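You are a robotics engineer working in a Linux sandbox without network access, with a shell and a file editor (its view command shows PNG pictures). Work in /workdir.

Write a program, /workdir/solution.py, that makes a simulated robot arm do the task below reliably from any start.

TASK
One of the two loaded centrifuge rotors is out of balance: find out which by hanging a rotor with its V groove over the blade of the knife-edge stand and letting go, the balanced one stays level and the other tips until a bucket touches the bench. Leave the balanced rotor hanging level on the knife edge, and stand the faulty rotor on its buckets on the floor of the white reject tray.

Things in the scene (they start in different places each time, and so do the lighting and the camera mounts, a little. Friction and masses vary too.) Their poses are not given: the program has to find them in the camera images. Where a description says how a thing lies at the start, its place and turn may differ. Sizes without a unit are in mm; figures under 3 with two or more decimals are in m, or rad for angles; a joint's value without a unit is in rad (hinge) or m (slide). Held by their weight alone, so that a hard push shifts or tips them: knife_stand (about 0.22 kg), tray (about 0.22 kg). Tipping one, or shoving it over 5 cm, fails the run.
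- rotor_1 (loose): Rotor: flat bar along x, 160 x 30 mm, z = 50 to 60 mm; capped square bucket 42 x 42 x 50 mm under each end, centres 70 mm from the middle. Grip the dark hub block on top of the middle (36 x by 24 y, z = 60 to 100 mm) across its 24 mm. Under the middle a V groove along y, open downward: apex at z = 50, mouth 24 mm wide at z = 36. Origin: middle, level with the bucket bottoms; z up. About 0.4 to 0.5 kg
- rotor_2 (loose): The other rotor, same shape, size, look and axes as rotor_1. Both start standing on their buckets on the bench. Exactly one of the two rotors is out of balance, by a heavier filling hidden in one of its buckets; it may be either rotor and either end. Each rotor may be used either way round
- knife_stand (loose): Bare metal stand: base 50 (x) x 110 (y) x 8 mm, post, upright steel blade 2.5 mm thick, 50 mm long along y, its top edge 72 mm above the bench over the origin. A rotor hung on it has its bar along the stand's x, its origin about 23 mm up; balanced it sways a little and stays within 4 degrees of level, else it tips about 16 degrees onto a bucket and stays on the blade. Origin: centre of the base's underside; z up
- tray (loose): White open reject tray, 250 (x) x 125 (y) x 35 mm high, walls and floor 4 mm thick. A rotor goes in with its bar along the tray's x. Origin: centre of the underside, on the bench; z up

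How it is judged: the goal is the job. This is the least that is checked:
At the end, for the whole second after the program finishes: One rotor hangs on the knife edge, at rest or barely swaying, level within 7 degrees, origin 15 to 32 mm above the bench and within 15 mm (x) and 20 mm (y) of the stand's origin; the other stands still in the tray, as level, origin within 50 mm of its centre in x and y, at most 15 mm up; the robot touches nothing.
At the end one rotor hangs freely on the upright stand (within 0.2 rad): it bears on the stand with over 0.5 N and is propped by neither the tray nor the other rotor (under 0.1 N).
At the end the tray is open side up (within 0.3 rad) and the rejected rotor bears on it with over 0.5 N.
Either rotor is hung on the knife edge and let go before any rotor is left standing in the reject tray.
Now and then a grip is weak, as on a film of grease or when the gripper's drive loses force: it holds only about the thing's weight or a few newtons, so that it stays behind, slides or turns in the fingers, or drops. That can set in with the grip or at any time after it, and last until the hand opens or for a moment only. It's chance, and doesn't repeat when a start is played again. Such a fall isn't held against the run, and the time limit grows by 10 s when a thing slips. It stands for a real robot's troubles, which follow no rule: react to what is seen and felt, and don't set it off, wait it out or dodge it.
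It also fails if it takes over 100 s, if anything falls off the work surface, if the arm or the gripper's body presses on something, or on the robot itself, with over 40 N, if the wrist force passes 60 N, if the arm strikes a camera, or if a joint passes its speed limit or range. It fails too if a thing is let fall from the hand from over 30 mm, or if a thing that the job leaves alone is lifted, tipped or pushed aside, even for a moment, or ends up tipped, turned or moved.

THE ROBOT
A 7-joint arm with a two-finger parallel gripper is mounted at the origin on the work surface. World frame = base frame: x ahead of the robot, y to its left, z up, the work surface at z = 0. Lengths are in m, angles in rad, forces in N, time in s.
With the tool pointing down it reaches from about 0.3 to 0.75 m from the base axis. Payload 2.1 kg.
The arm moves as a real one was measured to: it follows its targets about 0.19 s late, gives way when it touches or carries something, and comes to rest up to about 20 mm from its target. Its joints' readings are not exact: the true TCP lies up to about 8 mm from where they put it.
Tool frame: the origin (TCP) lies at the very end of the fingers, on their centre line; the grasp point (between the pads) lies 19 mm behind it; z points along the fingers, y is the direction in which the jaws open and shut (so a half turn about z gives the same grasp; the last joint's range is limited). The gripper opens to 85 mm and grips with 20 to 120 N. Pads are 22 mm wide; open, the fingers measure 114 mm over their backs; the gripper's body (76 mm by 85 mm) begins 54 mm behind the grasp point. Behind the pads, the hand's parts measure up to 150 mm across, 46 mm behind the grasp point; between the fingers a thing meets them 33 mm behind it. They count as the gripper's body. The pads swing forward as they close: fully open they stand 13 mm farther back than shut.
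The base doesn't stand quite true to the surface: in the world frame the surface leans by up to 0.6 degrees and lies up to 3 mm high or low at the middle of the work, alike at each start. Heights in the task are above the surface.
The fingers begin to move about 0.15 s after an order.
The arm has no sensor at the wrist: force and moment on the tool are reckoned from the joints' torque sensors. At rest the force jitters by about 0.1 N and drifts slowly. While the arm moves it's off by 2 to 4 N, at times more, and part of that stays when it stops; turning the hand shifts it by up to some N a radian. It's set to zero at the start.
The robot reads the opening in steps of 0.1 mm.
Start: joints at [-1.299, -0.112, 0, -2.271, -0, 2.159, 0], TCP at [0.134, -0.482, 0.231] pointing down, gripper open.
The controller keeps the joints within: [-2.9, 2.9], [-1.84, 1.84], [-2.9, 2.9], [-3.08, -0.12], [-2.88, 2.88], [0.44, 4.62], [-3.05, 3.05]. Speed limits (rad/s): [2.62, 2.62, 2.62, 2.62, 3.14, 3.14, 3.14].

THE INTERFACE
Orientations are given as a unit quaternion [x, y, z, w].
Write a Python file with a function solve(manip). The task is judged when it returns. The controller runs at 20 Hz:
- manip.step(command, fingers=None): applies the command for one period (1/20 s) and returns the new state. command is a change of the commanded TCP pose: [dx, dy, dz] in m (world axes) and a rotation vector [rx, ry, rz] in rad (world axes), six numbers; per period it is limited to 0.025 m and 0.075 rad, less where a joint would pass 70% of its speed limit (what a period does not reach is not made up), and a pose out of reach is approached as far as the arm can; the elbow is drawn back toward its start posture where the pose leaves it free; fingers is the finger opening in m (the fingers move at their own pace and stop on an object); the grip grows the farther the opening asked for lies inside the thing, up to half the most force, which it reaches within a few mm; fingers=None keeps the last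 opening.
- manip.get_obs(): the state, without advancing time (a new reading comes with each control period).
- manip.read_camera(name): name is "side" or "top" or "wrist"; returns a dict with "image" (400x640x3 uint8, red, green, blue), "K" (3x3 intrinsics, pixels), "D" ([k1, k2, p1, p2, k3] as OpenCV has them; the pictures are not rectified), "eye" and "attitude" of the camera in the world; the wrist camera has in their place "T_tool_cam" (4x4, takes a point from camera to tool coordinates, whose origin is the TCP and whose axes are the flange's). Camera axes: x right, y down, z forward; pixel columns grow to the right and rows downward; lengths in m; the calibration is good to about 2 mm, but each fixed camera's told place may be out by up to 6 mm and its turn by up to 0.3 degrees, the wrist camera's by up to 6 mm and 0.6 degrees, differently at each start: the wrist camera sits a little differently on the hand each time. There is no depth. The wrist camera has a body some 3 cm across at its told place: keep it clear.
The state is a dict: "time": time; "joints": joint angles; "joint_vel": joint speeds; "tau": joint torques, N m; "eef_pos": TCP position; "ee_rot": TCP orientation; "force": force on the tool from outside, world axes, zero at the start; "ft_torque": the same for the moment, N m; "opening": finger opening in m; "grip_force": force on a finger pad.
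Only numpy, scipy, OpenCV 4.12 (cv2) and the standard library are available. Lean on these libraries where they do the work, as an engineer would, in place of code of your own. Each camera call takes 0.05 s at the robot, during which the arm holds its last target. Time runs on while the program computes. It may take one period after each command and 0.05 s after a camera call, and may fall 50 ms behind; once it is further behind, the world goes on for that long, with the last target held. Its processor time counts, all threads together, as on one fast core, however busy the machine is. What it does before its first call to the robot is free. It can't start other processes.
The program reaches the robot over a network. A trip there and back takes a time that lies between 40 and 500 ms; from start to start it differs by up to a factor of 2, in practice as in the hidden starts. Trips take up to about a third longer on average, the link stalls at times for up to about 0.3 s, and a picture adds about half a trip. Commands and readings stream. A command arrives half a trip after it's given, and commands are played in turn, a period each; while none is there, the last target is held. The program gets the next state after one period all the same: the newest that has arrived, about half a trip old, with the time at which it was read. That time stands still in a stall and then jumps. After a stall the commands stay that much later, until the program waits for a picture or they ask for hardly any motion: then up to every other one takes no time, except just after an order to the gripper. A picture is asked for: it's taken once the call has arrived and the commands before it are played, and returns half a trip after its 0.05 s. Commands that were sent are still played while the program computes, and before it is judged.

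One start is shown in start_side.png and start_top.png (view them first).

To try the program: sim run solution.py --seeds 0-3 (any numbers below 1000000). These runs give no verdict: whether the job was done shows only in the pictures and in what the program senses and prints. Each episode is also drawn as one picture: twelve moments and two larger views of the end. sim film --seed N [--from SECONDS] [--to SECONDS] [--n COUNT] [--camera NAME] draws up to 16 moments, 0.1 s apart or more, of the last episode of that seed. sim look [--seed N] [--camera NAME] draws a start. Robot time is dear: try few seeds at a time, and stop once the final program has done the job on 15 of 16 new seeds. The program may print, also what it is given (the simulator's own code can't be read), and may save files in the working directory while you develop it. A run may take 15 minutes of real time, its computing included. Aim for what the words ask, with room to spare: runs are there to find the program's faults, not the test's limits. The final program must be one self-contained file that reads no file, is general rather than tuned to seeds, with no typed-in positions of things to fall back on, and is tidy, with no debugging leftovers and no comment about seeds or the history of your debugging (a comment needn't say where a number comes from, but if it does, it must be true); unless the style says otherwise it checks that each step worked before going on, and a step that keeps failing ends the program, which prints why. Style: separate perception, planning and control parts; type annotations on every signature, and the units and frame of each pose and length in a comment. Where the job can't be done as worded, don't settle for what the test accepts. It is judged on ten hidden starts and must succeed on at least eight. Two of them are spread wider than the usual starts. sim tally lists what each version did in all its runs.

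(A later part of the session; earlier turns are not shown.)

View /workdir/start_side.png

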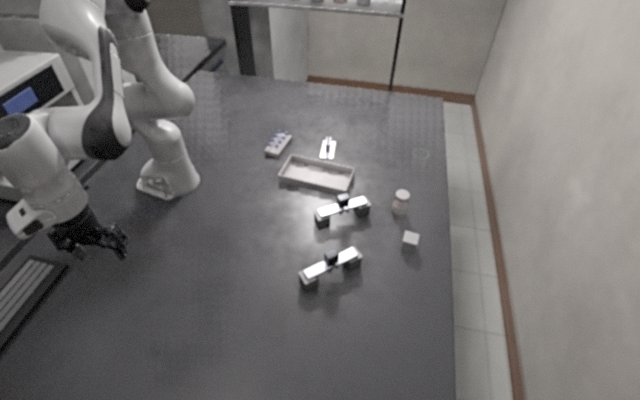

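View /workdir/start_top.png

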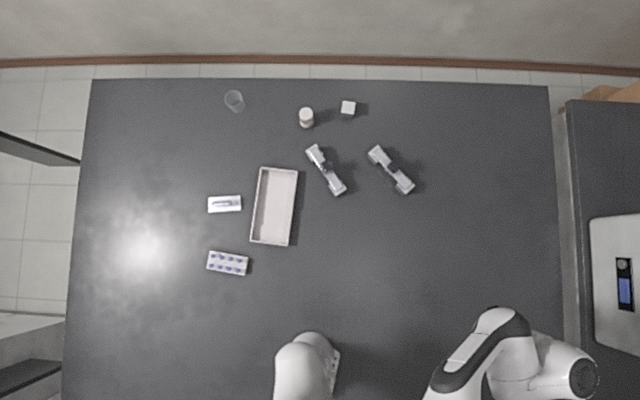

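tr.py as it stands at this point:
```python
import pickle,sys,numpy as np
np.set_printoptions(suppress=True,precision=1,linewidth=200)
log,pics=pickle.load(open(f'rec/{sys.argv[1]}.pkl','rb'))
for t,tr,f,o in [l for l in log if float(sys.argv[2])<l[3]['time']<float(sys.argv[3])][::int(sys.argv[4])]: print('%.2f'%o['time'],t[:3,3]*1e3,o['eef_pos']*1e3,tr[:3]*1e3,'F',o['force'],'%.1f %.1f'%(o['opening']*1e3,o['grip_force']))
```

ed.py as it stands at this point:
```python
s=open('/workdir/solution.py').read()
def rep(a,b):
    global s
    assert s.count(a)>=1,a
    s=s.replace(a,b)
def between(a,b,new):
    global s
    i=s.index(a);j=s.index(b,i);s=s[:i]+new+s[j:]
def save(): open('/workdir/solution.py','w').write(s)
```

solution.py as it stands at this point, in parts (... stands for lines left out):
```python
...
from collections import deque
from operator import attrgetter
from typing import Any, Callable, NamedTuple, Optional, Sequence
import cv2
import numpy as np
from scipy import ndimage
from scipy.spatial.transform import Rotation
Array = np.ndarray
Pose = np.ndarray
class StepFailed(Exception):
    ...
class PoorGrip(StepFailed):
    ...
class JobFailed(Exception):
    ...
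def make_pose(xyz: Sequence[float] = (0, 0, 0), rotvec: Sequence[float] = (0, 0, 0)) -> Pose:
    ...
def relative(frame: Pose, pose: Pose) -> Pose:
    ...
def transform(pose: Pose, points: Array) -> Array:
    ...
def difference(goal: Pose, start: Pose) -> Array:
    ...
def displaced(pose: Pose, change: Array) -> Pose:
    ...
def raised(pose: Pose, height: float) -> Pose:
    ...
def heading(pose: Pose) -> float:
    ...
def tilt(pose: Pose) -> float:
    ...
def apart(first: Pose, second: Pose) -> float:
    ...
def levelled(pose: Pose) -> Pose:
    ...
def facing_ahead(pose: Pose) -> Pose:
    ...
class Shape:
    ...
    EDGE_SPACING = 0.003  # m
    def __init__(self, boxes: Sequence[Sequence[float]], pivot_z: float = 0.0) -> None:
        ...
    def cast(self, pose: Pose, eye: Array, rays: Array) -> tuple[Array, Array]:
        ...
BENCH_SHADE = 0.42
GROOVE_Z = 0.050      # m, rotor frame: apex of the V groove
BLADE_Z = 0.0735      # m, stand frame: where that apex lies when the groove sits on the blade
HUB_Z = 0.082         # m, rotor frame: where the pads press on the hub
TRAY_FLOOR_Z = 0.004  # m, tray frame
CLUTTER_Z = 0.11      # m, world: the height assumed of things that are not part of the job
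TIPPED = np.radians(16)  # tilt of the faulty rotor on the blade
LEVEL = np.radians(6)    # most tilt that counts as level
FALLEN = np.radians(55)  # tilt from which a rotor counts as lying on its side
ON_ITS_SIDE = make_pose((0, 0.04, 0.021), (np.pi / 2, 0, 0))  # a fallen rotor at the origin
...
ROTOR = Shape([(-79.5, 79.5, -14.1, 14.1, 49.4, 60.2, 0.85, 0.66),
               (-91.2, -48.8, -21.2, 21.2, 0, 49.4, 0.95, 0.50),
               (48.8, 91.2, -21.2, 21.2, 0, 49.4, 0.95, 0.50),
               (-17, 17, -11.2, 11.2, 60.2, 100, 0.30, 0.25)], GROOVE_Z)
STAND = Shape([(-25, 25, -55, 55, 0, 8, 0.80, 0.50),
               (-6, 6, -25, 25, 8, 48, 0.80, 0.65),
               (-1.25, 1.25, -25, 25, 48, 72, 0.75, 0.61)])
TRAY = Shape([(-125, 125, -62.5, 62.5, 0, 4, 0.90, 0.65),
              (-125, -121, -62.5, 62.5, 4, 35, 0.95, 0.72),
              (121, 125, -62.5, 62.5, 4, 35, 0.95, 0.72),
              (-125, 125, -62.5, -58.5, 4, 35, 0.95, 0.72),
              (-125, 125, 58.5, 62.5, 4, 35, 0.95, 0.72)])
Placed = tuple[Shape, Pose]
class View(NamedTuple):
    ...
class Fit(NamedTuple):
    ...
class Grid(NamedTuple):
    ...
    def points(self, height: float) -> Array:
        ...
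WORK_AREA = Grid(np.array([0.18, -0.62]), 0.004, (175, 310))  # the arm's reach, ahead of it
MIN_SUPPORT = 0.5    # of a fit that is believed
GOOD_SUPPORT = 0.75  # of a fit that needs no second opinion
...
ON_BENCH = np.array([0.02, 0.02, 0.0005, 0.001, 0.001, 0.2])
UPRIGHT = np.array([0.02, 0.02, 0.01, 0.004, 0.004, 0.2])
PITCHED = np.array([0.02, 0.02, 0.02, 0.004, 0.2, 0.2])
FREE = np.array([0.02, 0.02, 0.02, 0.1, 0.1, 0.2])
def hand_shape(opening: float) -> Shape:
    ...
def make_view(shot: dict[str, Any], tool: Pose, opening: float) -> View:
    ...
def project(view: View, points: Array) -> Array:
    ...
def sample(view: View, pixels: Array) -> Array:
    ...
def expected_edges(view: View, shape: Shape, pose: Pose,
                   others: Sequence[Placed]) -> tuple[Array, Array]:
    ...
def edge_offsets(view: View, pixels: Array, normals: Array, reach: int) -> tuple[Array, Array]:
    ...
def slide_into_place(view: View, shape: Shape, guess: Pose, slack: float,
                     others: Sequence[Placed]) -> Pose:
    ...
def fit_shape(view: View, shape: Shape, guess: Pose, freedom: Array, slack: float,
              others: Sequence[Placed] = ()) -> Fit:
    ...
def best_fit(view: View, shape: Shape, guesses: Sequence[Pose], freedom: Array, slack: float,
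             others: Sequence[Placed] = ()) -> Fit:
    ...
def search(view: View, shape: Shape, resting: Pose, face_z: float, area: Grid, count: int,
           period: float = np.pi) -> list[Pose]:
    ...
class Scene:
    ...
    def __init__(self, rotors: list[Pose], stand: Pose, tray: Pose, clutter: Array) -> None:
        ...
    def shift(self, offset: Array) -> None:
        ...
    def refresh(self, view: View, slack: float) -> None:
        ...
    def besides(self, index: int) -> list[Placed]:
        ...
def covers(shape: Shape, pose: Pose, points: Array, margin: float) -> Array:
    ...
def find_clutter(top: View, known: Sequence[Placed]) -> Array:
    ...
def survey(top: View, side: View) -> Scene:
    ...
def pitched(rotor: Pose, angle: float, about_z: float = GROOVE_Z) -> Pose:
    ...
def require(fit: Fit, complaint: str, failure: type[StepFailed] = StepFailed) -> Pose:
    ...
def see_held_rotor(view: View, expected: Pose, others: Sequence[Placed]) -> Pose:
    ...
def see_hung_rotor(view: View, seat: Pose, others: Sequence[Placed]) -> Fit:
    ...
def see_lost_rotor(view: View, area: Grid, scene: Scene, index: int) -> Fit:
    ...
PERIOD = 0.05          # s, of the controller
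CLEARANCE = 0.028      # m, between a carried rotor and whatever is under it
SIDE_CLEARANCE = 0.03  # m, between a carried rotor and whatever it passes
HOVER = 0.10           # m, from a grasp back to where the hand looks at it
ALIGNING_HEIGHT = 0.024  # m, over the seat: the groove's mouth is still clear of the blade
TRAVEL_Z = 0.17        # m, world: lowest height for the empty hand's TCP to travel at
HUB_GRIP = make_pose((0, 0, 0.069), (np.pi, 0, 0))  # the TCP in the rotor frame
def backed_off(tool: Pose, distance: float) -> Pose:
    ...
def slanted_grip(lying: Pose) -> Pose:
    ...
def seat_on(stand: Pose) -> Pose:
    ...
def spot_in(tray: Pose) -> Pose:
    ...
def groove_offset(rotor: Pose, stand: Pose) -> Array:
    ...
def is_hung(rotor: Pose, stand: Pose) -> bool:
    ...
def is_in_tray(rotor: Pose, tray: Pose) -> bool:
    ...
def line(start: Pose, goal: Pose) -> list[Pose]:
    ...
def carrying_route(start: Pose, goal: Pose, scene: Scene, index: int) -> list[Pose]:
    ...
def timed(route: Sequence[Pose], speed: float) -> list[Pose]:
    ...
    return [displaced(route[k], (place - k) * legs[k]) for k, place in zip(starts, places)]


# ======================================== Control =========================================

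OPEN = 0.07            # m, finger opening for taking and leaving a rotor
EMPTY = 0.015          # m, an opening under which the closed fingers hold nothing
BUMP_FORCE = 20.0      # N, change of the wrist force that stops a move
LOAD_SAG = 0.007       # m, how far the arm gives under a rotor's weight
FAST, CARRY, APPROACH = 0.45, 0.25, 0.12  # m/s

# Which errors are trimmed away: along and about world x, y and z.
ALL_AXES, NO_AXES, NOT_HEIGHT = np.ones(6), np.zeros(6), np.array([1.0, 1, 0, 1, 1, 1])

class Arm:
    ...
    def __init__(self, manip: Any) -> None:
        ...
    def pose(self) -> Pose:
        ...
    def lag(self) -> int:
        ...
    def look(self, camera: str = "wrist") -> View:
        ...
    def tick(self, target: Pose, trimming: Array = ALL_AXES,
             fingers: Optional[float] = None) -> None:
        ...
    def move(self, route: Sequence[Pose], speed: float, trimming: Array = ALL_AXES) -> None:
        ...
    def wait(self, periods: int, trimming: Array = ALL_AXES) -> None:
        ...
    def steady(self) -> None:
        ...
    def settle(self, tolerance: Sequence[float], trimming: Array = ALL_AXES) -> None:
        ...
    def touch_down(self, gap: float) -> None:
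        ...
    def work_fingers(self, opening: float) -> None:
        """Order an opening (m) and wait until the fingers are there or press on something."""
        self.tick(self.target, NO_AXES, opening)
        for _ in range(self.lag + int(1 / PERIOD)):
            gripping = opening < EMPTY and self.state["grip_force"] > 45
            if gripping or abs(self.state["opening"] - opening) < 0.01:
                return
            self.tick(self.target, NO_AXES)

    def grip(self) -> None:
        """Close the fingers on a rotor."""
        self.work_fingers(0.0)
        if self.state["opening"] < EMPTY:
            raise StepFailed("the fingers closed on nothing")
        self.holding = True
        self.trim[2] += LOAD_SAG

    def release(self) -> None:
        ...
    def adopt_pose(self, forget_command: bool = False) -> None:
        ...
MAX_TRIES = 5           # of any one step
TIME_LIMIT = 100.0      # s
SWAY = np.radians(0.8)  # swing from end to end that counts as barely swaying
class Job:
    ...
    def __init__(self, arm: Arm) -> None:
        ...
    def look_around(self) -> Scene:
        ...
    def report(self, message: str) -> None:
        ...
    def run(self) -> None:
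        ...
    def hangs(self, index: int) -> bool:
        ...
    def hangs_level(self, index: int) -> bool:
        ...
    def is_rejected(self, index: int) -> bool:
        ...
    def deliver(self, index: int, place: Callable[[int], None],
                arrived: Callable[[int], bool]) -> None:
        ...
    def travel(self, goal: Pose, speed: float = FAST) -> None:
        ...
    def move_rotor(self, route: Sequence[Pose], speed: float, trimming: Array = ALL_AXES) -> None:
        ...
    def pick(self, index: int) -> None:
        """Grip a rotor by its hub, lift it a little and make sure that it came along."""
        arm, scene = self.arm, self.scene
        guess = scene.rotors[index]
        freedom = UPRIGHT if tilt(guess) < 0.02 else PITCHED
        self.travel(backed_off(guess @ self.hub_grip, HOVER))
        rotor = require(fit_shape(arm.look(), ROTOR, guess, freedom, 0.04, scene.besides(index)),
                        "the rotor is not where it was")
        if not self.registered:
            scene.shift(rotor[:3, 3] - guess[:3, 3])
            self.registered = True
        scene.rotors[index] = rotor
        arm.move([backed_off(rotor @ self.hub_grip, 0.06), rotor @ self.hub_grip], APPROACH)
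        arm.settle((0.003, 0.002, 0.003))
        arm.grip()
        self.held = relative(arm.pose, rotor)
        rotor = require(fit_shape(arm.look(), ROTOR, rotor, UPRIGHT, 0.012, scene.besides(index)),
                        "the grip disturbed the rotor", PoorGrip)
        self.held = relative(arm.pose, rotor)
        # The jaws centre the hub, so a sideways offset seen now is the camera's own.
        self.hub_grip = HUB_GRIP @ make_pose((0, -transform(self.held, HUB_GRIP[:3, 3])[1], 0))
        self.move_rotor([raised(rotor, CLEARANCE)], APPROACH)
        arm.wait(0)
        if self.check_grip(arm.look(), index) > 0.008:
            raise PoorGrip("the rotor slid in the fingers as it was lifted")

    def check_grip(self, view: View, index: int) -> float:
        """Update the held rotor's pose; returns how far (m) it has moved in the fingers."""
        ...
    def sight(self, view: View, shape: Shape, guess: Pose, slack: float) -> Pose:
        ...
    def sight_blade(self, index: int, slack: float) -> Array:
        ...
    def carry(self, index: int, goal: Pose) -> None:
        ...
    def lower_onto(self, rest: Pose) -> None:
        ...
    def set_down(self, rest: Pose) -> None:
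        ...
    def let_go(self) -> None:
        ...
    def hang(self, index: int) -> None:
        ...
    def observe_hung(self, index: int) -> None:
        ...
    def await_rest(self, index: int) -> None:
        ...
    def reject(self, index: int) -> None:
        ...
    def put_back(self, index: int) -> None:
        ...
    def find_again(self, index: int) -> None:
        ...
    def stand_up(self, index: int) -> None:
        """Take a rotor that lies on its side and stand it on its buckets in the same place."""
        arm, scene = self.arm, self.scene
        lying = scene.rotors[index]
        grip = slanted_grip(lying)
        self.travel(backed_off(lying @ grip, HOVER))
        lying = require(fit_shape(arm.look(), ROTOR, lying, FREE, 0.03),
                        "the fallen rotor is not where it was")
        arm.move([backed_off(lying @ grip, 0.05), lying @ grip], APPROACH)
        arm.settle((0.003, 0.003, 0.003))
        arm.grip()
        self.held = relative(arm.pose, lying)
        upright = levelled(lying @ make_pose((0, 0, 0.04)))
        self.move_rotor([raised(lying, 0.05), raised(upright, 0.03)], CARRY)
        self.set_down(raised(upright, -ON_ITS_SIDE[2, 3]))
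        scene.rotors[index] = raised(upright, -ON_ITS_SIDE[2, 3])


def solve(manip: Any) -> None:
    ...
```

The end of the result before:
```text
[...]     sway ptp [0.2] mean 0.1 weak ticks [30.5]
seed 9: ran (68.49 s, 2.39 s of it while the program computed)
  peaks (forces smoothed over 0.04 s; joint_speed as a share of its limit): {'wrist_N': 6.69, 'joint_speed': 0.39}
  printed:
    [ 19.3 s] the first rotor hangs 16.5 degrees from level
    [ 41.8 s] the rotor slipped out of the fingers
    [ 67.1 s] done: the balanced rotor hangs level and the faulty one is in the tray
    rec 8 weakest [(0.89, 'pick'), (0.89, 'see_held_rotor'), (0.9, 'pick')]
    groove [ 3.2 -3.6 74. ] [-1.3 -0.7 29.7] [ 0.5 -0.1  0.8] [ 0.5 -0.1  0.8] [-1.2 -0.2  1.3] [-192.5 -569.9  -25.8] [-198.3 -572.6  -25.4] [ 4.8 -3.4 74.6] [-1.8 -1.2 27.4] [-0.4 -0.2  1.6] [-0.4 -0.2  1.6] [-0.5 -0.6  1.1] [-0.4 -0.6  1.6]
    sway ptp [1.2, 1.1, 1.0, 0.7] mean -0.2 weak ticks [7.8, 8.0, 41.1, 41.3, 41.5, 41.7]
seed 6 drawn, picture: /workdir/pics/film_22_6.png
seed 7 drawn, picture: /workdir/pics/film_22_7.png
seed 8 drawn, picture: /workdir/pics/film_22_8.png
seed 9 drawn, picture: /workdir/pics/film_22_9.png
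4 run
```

```bash
cd /workdir; python3 tr.py 8 7.5 9.8 2; echo; python3 tr.py 8 39 42.5 1; grep -v -e pic -e groove rec/7.txt | cut -c1-90; sim run dev.py --seeds 10-13 | grep -v groove
```

View /workdir/pics/film_22_9.png

```text
7.52 [464.3 -85.5  71.2] [466.  -85.4  70.7] [-0.5  0.3  0.5] F [-4.5  4.  -1.5] 23.2 59.9
7.83 [464.4 -85.5  72.7] [465.9 -85.4  70.6] [-0.7  0.3  7.6] F [-3.5  4.1 -1.4] 23.8 10.7
7.93 [464.8 -85.5  79.7] [465.9 -85.4  70.6] [-1.   0.2  7.7] F [-3.4  4.  -1.5] 23.8 10.4
8.03 [465.4 -85.4  90.1] [466.1 -85.4  71. ] [-1.4  0.2  7.8] F [-5.2  3.4 -4.1] 23.8 10.2
8.12 [465.8 -85.4  97.1] [467.1 -85.4  72.7] [-1.8  0.2  7.8] F [-5.   3.7 -6.2] 22.9 63.8
8.23 [465.9 -85.4  98.6] [468.6 -85.9  76.7] [-2.3  0.2  7.8] F [-3.7  4.9 -7.2] 22.9 64.6
8.33 [465.9 -85.4  98.6] [468.7 -86.5  82.3] [-3.   0.3  7.8] F [-4.8  3.6 -4.7] 22.9 64.6
8.43 [465.9 -85.4  98.6] [468.5 -87.   88. ] [-3.6  0.6  7.8] F [-4.7  4.1 -7. ] 22.9 64.6
8.53 [465.9 -85.4  98.6] [468.4 -87.4  92.9] [-4.2  1.   7.8] F [-4.5  3.5 -6.3] 22.9 64.6
8.84 [465.9 -85.4  99.3] [466.4 -87.4  94.5] [-4.5  1.4  8.4] F [-2.6  5.  -5.8] 22.9 64.6
8.93 [465.9 -85.4 103.3] [466.3 -87.4  94.4] [-4.6  1.8  9.3] F [-2.5  4.1 -6.4] 22.9 64.6
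9.05 [465.9 -85.4 113.8] [465.7 -87.2  94.2] [-4.7  2.3 10.3] F [-3.1  3.1 -6.9] 22.9 64.6
9.13 [466.  -85.5 131.7] [464.8 -86.9  94.5] [-4.6  2.7 11.2] F [-3.9  2.9 -5.9] 22.9 64.6
9.24 [472.  -67.5 135.6] [463.  -86.2  97.8] [-4.3  3.  12. ] F [-4.2  4.  -8.4] 22.9 64.6
9.34 [479.9 -44.  135.6] [462.2 -85.8 106.5] [-3.6  3.1 12.1] F [-5.8  3.5 -7.5] 22.9 64.6
9.44 [487.8 -20.4 135.6] [464.2 -82.9 120.2] [-2.8  3.1 12.1] F [-5.   0.8 -5.4] 22.9 64.6
9.54 [495.7   3.1 135.6] [470.1 -71.2 132.2] [-2.6  3.1 12.1] F [-5.   0.4 -4.9] 22.9 64.7
9.64 [503.5  26.7 135.6] [477.7 -49.3 138.3] [-2.6  3.1 12. ] F [-3.3  2.1 -4.8] 22.9 64.7
9.75 [511.4  50.2 135.6] [484.8 -19.4 141. ] [-2.6  3.1 11.2] F [-4.1  4.2 -4.1] 22.9 64.6

39.02 [ 474.6 -288.5   70.3] [ 478.  -289.8   66.6] [-2.9  4.8  7.2] F [-0.9  4.4 -1.8] 70.1 0.0
39.07 [ 474.6 -288.5   70.3] [ 478.2 -289.8   67.1] [-3.3  4.9  7.6] F [-1.4  4.5 -2. ] 70.1 0.0
39.12 [ 474.6 -288.5   70.3] [ 478.4 -289.8   67.5] [-3.7  5.1  8. ] F [-0.5  4.5 -1.6] 70.1 0.0
39.16 [ 474.6 -288.5   70.3] [ 478.6 -289.8   67.9] [-4.1  5.2  8.3] F [-1.1  3.7 -1.7] 70.1 0.0
39.21 [ 474.6 -288.5   70.3] [ 478.9 -289.9   68.4] [-4.5  5.3  8.6] F [-2.4  3.5 -2.2] 70.1 0.0
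39.27 [ 474.6 -288.5   70.3] [ 479.2 -289.9   69. ] [-5.   5.5  8.8] F [-1.2  2.1 -1.8] 70.1 0.0
39.32 [ 474.6 -288.5   70.3] [ 479.4 -290.    69.5] [-5.5  5.6  8.9] F [-1.1  2.3 -1.5] 70.1 0.0
39.36 [ 474.6 -288.5   70.3] [ 479.6 -290.    69.8] [-6.   5.8  9. ] F [-1.   2.6 -1.6] 70.1 0.0
39.41 [ 474.6 -288.5   70.3] [ 479.8 -290.    70.3] [-6.6  5.9  9.1] F [-2.9  4.  -1.2] 70.1 0.0
39.47 [ 474.6 -288.5   70.3] [ 480.  -290.    70.7] [-7.1  6.1  9.1] F [-2.7  4.2 -0.6] 70.1 0.0
39.52 [ 474.6 -288.5   70.3] [ 480.1 -290.    71. ] [-7.7  6.3  9. ] F [-3.1  4.  -1. ] 70.1 0.0
39.57 [ 474.6 -288.5   70.3] [ 480.1 -289.9   71.3] [-8.3  6.4  9. ] F [-3.   4.  -0.4] 70.1 0.0
39.62 [ 474.6 -288.5   70.3] [ 480.  -289.8   71.4] [-8.9  6.6  8.9] F [-2.6  3.  -1.1] 70.1 0.0
39.67 [ 474.6 -288.5   70.3] [ 479.7 -289.6   71.6] [-9.5  6.7  8.8] F [-2.5  3.1 -1.1] 70.1 0.0
39.70 [ 474.6 -288.5   70.3] [ 479.5 -289.4   71.7] [-10.1   6.8   8.6] F [-2.8  3.  -1.8] 70.1 0.0
39.77 [ 474.6 -288.5   70.3] [ 478.9 -289.    71.8] [-10.6   6.9   8.5] F [-1.8  3.1 -2.2] 70.1 0.0
39.83 [ 474.6 -288.5   70.3] [ 478.5 -288.6   71.9] [-11.1   7.    8.3] F [-2.2  2.6 -1.9] 70.1 0.0
39.86 [ 474.6 -288.5   70.3] [ 478.2 -288.4   71.9] [-11.5   7.    8.2] F [-2.5  3.6 -2.3] 70.1 0.0
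39.91 [ 474.6 -288.5   70.3] [ 477.7 -288.2   72. ] [-11.9   7.    8. ] F [-3.7  3.  -2.9] 70.1 0.0
39.97 [ 474.6 -288.5   70.3] [ 477.  -288.    71.9] [-12.2   6.9   7.8] F [-3.1  2.9 -1.9] 70.1 0.0
40.02 [ 474.6 -288.5   70.3] [ 476.4 -287.8   71.9] [-12.2   6.9   7.8] F [-1.2  3.8 -2.1] 70.1 0.0
40.07 [ 474.6 -288.5   70.3] [ 475.8 -287.6   71.8] [-12.2   6.9   7.8] F [-2.2  3.  -1. ] 70.1 0.0
40.12 [ 474.6 -288.5   70.3] [ 475.2 -287.6   71.7] [-12.2   6.9   7.8] F [-2.5  1.4 -1.1] 70.1 0.0
40.16 [ 474.6 -288.5   70.3] [ 474.7 -287.5   71.6] [-12.2   6.9   7.8] F [-3.1  2.2 -1.1] 70.1 0.0
40.22 [ 474.6 -288.5   70.3] [ 474.  -287.4   71.4] [-12.2   6.9   7.8] F [-2.5  2.8 -0.7] 70.1 0.0
40.27 [ 474.6 -288.5   70.3] [ 473.5 -287.4   71.3] [-12.2   6.9   7.8] F [-2.   3.3 -1.5] 70.1 0.0
40.32 [ 474.6 -288.5   70.3] [ 473.1 -287.4   71.2] [-12.2   6.9   7.8] F [-3.1  3.1 -1. ] 70.1 0.0
40.33 [ 474.6 -288.5   70.3] [ 472.9 -287.4   71.1] [-12.2   6.9   7.8] F [-2.7  3.6 -1.3] 68.5 0.0
40.42 [ 474.6 -288.5   70.3] [ 472.6 -287.4   71. ] [-12.2   6.9   7.8] F [-3.   3.5  0.1] 57.0 0.0
40.46 [ 474.6 -288.5   70.3] [ 472.5 -287.4   71. ] [-12.2   6.9   7.8] F [-2.7  2.8  0.1] 50.8 0.0
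40.52 [ 474.6 -288.5   70.3] [ 472.4 -287.4   71. ] [-12.2   6.9   7.8] F [-2.4  3.1  0. ] 40.7 0.0
40.56 [ 474.6 -288.5   70.3] [ 472.4 -287.4   71. ] [-12.2   6.9   7.8] F [-2.2  3.5  0.2] 35.5 0.0
40.62 [ 474.6 -288.5   70.3] [ 472.4 -287.4   71. ] [-12.2   6.9   7.8] F [-2.4  3.7 -0.5] 25.5 0.1
40.67 [ 474.6 -288.5   70.3] [ 472.5 -287.3   71.3] [-12.2   6.9   7.8] F [-2.6  3.6 -4.1] 23.1 59.7
41.05 [ 474.5 -288.5   70.7] [ 472.  -286.9   71. ] [-12.2   6.9  14.8] F [-1.9  2.1 -2.6] 23.9 5.8
41.06 [ 474.4 -288.5   72. ] [ 472.  -286.9   71. ] [-12.    6.8  14.8] F [-1.9  2.3 -2.6] 23.9 5.8
41.13 [ 474.2 -288.3   74.8] [ 472.  -286.9   71. ] [-11.7   6.6  14.7] F [-1.5  2.2 -2.3] 23.9 5.8
41.21 [ 473.8 -288.    79.3] [ 472.  -286.9   71.2] [-11.5   6.4  14.6] F [-1.8  2.  -3.8] 23.9 5.8
41.25 [ 473.3 -287.7   84.7] [ 471.8 -286.9   71.8] [-11.3   6.3  14.5] F [-1.5  2.5 -4.6] 23.9 5.7
41.31 [ 472.8 -287.4   90.1] [ 471.6 -287.    73.2] [-11.    6.1  14.4] F [-3.   2.3 -4.1] 23.9 5.5
41.35 [ 472.4 -287.1   94.5] [ 471.5 -287.    74.5] [-10.7   6.   14.2] F [-3.6  2.4 -3.9] 23.9 5.3
41.41 [ 472.1 -287.    97.4] [ 471.3 -286.9   76.9] [-10.5   5.9  13.9] F [-2.4  2.9 -2.8] 23.9 5.5
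41.46 [ 472.  -286.9   98.7] [ 470.9 -286.8   79.6] [-10.2   5.7  13.8] F [-3.1  3.8 -2.5] 23.9 6.0
41.50 [ 472.  -286.9   99. ] [ 470.6 -286.6   82.4] [-9.9  5.6 13.7] F [-2.   2.6 -2.8] 23.9 6.4
41.54 [ 472.  -286.9   99. ] [ 470.2 -286.3   85.8] [-9.7  5.5 13.7] F [-1.4  4.9 -2.5] 23.9 6.4
41.59 [ 472.  -286.9   99. ] [ 469.8 -286.1   90.3] [-9.4  5.4 13.7] F [-3.   1.1 -2.7] 23.9 4.6
41.66 [ 472.  -286.9   99. ] [ 469.5 -286.2   96.7] [-9.2  5.3 13.7] F [-2.   2.9 -2.7] 23.9 2.1
41.69 [ 472.  -286.9   99. ] [ 469.5 -286.3   99.6] [-9.   5.3 13.7] F [-1.6  2.6 -1.4] 23.7 2.8
41.69 [ 472.  -286.9   99. ] [ 469.5 -286.3   99.6] [-8.7  5.2 13.6] F [-1.6  2.6 -1.4] 23.7 2.8
41.79 [ 472.  -286.9   99. ] [ 469.6 -286.1  106.2] [-8.7  5.2 13.6] F [-1.2  3.1 -1.1] 8.6 0.0
41.85 [ 472.  -286.9   99. ] [ 469.9 -285.9  108.2] [-8.5  5.1 13. ] F [-1.7  3.8 -0.5] 0.6 0.0
41.91 [ 472.  -286.9   99. ] [ 470.2 -285.6  109. ] [-8.5  5.1 13. ] F [-3.5  2.   0.2] 0.0 0.0
41.94 [ 472.  -286.9   99. ] [ 470.3 -285.4  109. ] [-8.5  5.1 13. ] F [-3.   2.1 -1. ] 0.0 0.0
42.00 [ 472.  -286.9   99. ] [ 470.4 -285.2  109. ] [-8.5  5.1 13. ] F [-2.7  1.8 -1.1] 0.0 0.0
42.05 [ 472.  -286.9   99. ] [ 470.5 -285.   109. ] [-8.5  5.1 13. ] F [-3.2  2.4 -1.9] 0.0 0.0
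42.10 [ 472.  -286.9   99. ] [ 470.5 -284.9  108.9] [-8.5  5.1 13. ] F [-3.   2.  -1.7] 0.5 0.0
42.15 [ 472.  -286.9   99. ] [ 470.5 -284.9  108.9] [-8.5  5.1 13. ] F [-3.5  2.7 -1.5] 7.2 0.0
42.21 [ 472.  -286.9   99. ] [ 470.5 -284.9  108.9] [-8.5  5.1 13. ] F [-3.3  2.7 -1.5] 15.8 0.0
42.26 [ 472.  -286.9   99. ] [ 470.5 -285.   108.9] [-8.5  5.1 13. ] F [-3.   2.7 -1.4] 23.3 0.0
42.28 [ 472.  -286.9   99. ] [ 470.5 -285.   108.9] [-8.5  5.1 13. ] F [-2.8  2.8 -1.6] 27.1 0.0
42.34 [ 472.  -286.9   99. ] [ 470.5 -285.   108.9] [-8.5  5.1 13. ] F [-2.9  2.8 -1.9] 35.8 0.0
42.41 [ 472.  -286.9   99. ] [ 470.4 -285.   108.9] [-8.5  5.1 13. ] F [-3.3  2.8 -1.4] 45.7 0.0
42.44 [ 472.  -286.9   99. ] [ 470.4 -285.1  108.9] [-8.5  5.1 13. ] F [-3.4  3.  -1.3] 50.7 0.0
  6.2 travel 5.7s err [-5.1  0.6  0.7][ 0.5 -1.1 -0. ] F [11.1  7.6 -0.9] lag 7
  8.3 settle 0.4s err [ 0.5  1.7 -2.2][-0.   0.1 -0. ] F [ 9.7  8.7 -0.6] lag 7
  9.0 grip 0.7s err [-0.3  2.5 -1.4][-0.3 -0.   0. ] F [10.4  9.3  6.7] lag 7
 13.9 carry 3.5s err [-11.7  -7.6  -6.3][-0.7  0.5  1. ] F [ 8.8  3.3 -5.8] lag 7
 17.8 settle 2.4s err [ 2.4  0.5 -1.9][ 0.  -0.1 -0.1] F [ 7.9  2.6 -6.5] lag 8
 21.2 lower_onto 2.8s err [ -0.7  -0.4 -13.8][-0.   0.4 -0.2] F [6.8 2.6 0.5] lag 8
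 22.1 release 0.6s err [  0.6   0.2 -13.1][-0.1  0.6 -0.1] F [7.4 0.7 0.6] lag 8
 23.9 let_go 2.3s err [1.5 0.5 3.6][-0.1  0.2  0.2] F [ 8.4  2.6 -0.4] lag 8
 25.6 travel 1.5s err [-5.3 -2.  -5.6][ 0.5 -2.1  0.3] F [8.7 0.4 0.3] lag 8
 29.7 settle 2.4s err [4.4 2.3 3.2][-0.3  0.2  0.3] F [7.7 3.5 0.7] lag 7
 30.5 grip 0.8s err [-0.8 -1.2 -1.8][ 0.1 -0.1  0.2] F [ 9.6  3.1 -1. ] lag 7
 35.0 carry 3.0s err [3.3 5.4 2.6][-0.2  0.4  0.4] F [ 9.1  0.7 -4.6] lag 7
 36.5 settle 0.6s err [-2.1  1.6  1.6][-0.7 -0.8  0.4] F [ 7.9  0.9 -5.7] lag 7
 38.6 lower_onto 2.1s err [ 0.9 -0.8 -8.8][ 0.2  0.3 -0.2] F [ 7.3 -0.3 -0.9] lag 7
 39.2 release 0.6s err [ 1.6 -0.9 -8.9][ 0.3  0.4 -0.1] F [8.6 2.2 0.6] lag 7
 41.1 let_go 2.5s err [-3.8  2.1  4.9][-0.2 -0.2 -0. ] F [7.1 2.4 0. ] lag 7
 44.8 travel 3.4s err [-0.5  5.5  6.6][-0.6 -0.7 -2.1] F [ 8.9 10.4 -0.5] lag 7
 47.3 settle 0.7s err [-1.4  1.  -2.5][ 0.3 -0.3  0.5] F [10.8 10.1 -0.3] lag 8
 48.1 grip 0.8s err [-0.3  2.3 -1.2][-0.2  0.1  0.7] F [10.1 10.6 -0.1] lag 8
 53.6 carry 3.9s err [-3.9 -2.2  7.4][1.2 0.7 0.1] F [ 8.9  2.4 -4.6] lag 8
 56.6 settle 1.6s err [1.3 1.2 6.3][-0.4 -0.1 -0.1] F [ 9.6  2.4 -4.9] lag 9
 59.9 lower_onto 2.5s err [-1.5 -0.9 -5.3][-0.1  0.4  0.5] F [6.1 0.6 1.6] lag 9
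 60.8 release 0.7s err [-0.6 -0.4 -5.5][-0.2  0.6  0.6] F [ 6.8  0.4 -1.2] lag 9
 62.6 let_go 2.5s err [3.3 0.8 2.1][-0.3  0.6  0.4] F [9.8 3.7 0.5] lag 9
 63.9 travel 0.9s err [-6.2 -0.8  1.1][-0.1  0.1  0.2] F [ 7.7  1.1 -0.6] lag 8
 66.3 run 65.8s err [-5.4 -0.9 -0.2][-0.1  0.1  0. ] F [9.  1.4 0.3] lag 7
seed 10: ran (48.58 s, 2.21 s of it while the program computed)
  peaks (forces smoothed over 0.04 s; joint_speed as a share of its limit): {'wrist_N': 6.21, 'joint_speed': 0.39}
  printed:
    [ 23.1 s] the first rotor hangs 1.1 degrees from level
    [ 47.1 s] done: the balanced rotor hangs level and the faulty one is in the tray
    rec 9 weakest [(0.9, 'pick'), (0.91, 'reject'), (0.91, 'see_held_rotor')]
    sway ptp [0.0] mean 0.8 weak ticks []
seed 11: ran (63.62 s, 2.17 s of it while the program computed)
  peaks (forces smoothed over 0.04 s; joint_speed as a share of its limit): {'wrist_N': 6.33, 'joint_speed': 0.53}
  printed:
    [ 24.0 s] the first rotor hangs 15.3 degrees from level
    [ 62.2 s] done: the balanced rotor hangs level and the faulty one is in the tray
    rec 12 weakest [(0.9, 'pick'), (0.9, 'see_held_rotor'), (0.9, 'see_held_rotor')]
    sway ptp [0.8, 0.8] mean 0.5 weak ticks [21.7]
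seed 12: ran (61.3 s, 2.42 s of it while the program computed)
  peaks (forces smoothed over 0.04 s; joint_speed as a share of its limit): {'wrist_N': 6.12, 'joint_speed': 0.43}
  printed:
    [ 21.0 s] the first rotor hangs 16.5 degrees from level
    [ 59.9 s] done: the balanced rotor hangs level and the faulty one is in the tray
    rec 10 weakest [(0.78, 'reject'), (0.85, 'see_held_rotor'), (0.85, 'see_held_rotor')]
    sway ptp [0.9, 0.8] mean 1.0 weak ticks [26.1, 26.2]
seed 13: ran (63.91 s, 2.11 s of it while the program computed)
  peaks (forces smoothed over 0.04 s; joint_speed as a share of its limit): {'wrist_N': 6.59, 'joint_speed': 0.39}
  printed:
    [ 21.4 s] the first rotor hangs 16.1 degrees from level
    [ 62.5 s] done: the balanced rotor hangs level and the faulty one is in the tray
    rec 11 weakest [(0.84, 'see_held_rotor'), (0.85, 'see_held_rotor'), (0.86, 'see_held_rotor')]
    sway ptp [0.7] mean 0.5 weak ticks [26.3]
seed 10 drawn, picture: /workdir/pics/film_26_10.png
seed 11 drawn, picture: /workdir/pics/film_26_11.png
seed 12 drawn, picture: /workdir/pics/film_26_12.png
seed 13 drawn, picture: /workdir/pics/film_26_13.png
4 run
```

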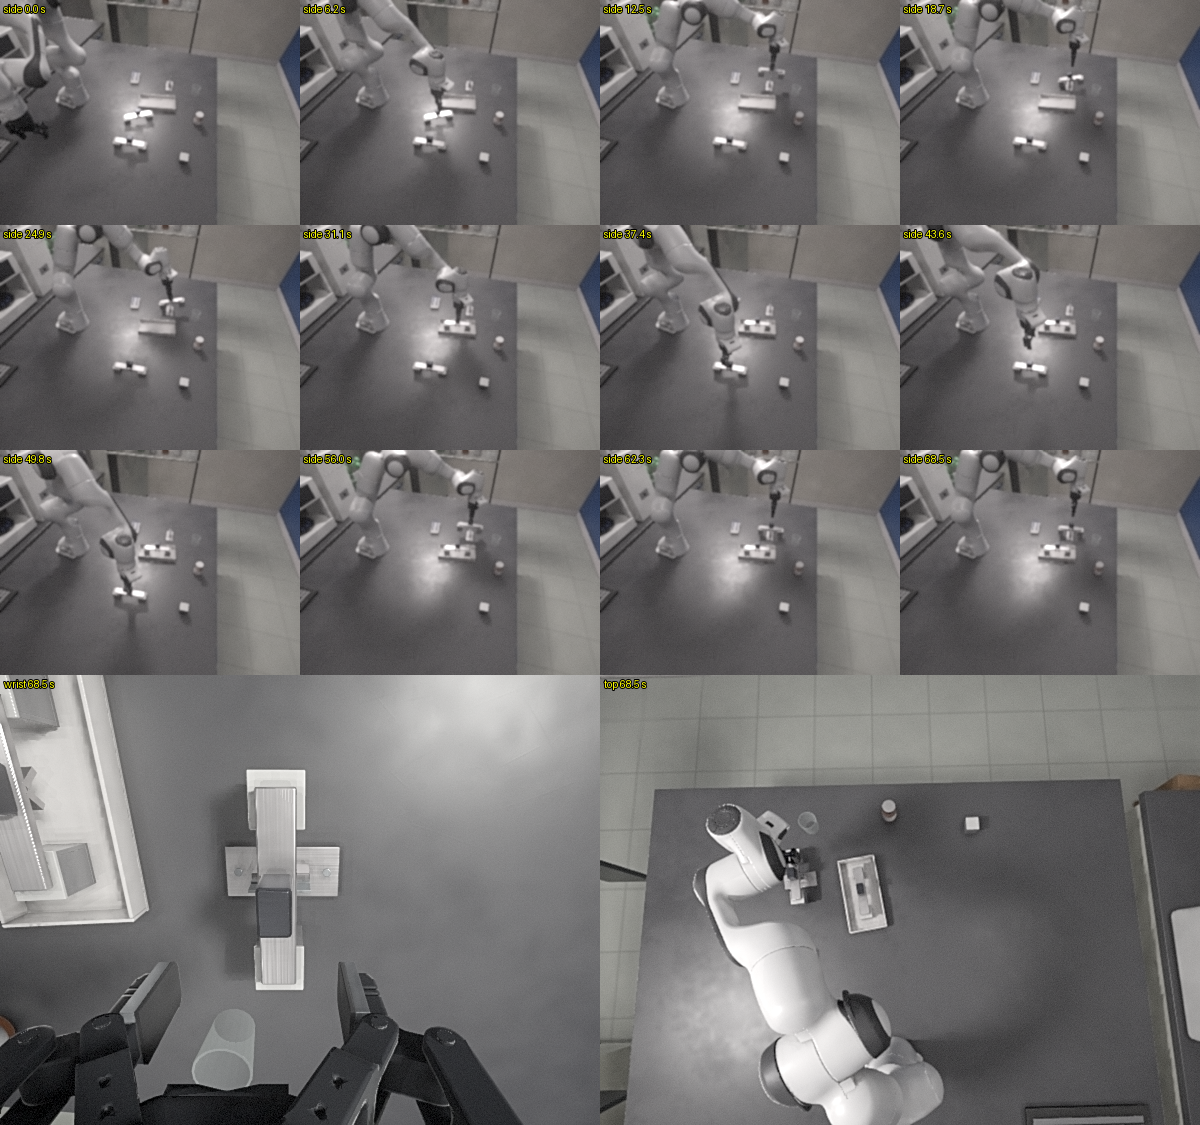

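```bash
cd /workdir; python3 - <<'E'
from ed import *
rep('''            raise PoorGrip("the rotor slid in the fingers as it was lifted")
''','''            raise PoorGrip("the rotor slid in the fingers as it was lifted")
        if arm.state["grip_force"] < FIRM_GRIP:
            raise PoorGrip("the grip is too weak to carry the rotor")
''')
rep('self.state["grip_force"] > 45','self.state["grip_force"] > FIRM_GRIP')
rep("BUMP_FORCE =","FIRM_GRIP = 35.0       # N, least pad force of a sound grip\nBUMP_FORCE =")
rep('''        arm.move([backed_off(rotor @ self.hub_grip, 0.06), rotor @ self.hub_grip], APPROACH)
        arm.settle((0.003, 0.002, 0.003))
        arm.grip()
''','''        arm.grip_at(rotor @ self.hub_grip)
''')
rep('''        arm.move([backed_off(lying @ grip, 0.05), lying @ grip], APPROACH)
        arm.settle((0.003, 0.003, 0.003))
        arm.grip()
''','''        arm.grip_at(lying @ grip)
''')
rep('''    def grip(self) -> None:
        """Close the fingers on a rotor."""
''','''    def grip_at(self, grasp: Pose) -> None:
        """Bring the TCP to `grasp` along the fingers and close them on a rotor."""
        self.move([backed_off(grasp, 0.06), grasp], APPROACH)
        self.settle((0.004, 0.002, 0.004))
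        if np.linalg.norm(difference(grasp, self.pose)[:3]) > 0.01:
            raise StepFailed("the hand does not get to the hub")
''')
rep("self.travel(backed_off(lying @ grip, HOVER))","self.travel(backed_off(lying @ grip, HOVER), CARRY)")
save()
E
sed -i "s/'grip',/'grip_at',/" harness.py
cat > inj.py <<'E'
_c=Job.carry
def carry(self,i,goal):
    r=G['rec']; r.n=getattr(r,'n',0)+1
    kind=PLAN.get(r.n)
    if kind:
        start=self.arm.target; D=apart(start,goal); S={'k':None}
        def hook(f):
            if S['k'] is None and apart(self.arm.target,goal)<=D*(1-kind[0])+.008: S['k']=0; print('inject',kind,round(r.t,1)); return kind[1]
            if S['k'] is not None:
                S['k']+=1
                if S['k']==kind[2]: r.hook=None; return 0.0
            return f
        r.hook=hook
    _c(self,i,goal)
Job.carry=carry
E
(cat solution.py harness.py inj.py; echo "PLAN={1:(.4,.04,5),3:(.6,.04,5)}") > dev.py; sim run dev.py --seeds 14-16 | grep -v groove
```

```text
seed 14: ran (59.21 s, 6.37 s of it while the program computed)
  peaks (forces smoothed over 0.04 s; joint_speed as a share of its limit): {'wrist_N': 5.9, 'joint_speed': 0.36}
  printed:
    inject (0.4, 0.04, 5) 10.4
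    [ 11.2 s] the rotor slipped out of the fingers
    [ 24.3 s] the arm cannot reach the place
    [ 27.2 s] the arm cannot reach the place
    [ 39.4 s] the grip disturbed the rotor
    [ 57.9 s] the grip disturbed the rotor
    Giving up: 5 tries to move a rotor failed; the last time, the grip disturbed the rotor
    rec 13 weakest [(0.0, 'pick'), (0.0, 'pick'), (0.87, 'find_again')]
    sway ptp None mean 99.0 weak ticks [11.1]
seed 15: stopped at 120.01 s: out of time (120.01 s, 7.22 s of it while the program computed)
  peaks (forces smoothed over 0.04 s; joint_speed as a share of its limit): {'wrist_N': 16.03, 'joint_speed': 0.36}
  printed:
    [ 10.7 s] the rotor slid in the fingers as it was lifted
    inject (0.4, 0.04, 5) 30.0
    [ 30.8 s] the rotor slipped out of the fingers
    [ 37.1 s] the rotor is not where it was
    [ 64.0 s] the first rotor hangs 2.0 degrees from level
    [ 70.6 s] the rotor slid in the fingers as it was lifted
    inject (0.6, 0.04, 5) 87.7
    [ 88.4 s] the rotor slipped out of the fingers
    [102.7 s] the fallen rotor is not where it was
    rec 15 weakest [(0.19, 'pick'), (0.48, 'stand_up'), (0.65, 'see_held_rotor')]
    sway ptp None mean 99.0 weak ticks [9.1, 88.4]
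seed 16: ran (61.08 s, 6.57 s of it while the program computed)
  peaks (forces smoothed over 0.04 s; joint_speed as a share of its limit): {'wrist_N': 5.66, 'joint_speed': 0.69}
  printed:
    inject (0.4, 0.04, 5) 11.6
    [ 12.4 s] the rotor slipped out of the fingers
    [ 25.6 s] the fallen rotor is not where it was
    [ 37.9 s] the fallen rotor is not where it was
    [ 52.1 s] the fallen rotor is not where it was
    [ 59.7 s] the fallen rotor is not where it was
    Giving up: 5 tries to move a rotor failed; the last time, the fallen rotor is not where it was
    rec 14 weakest [(0.27, 'stand_up'), (0.36, 'stand_up'), (0.37, 'stand_up')]
    sway ptp None mean 99.0 weak ticks [12.3]
seed 14 drawn, picture: /workdir/pics/film_29_14.png
seed 15 drawn, picture: /workdir/pics/film_29_15.png
seed 16 drawn, picture: /workdir/pics/film_29_16.png
3 run
```

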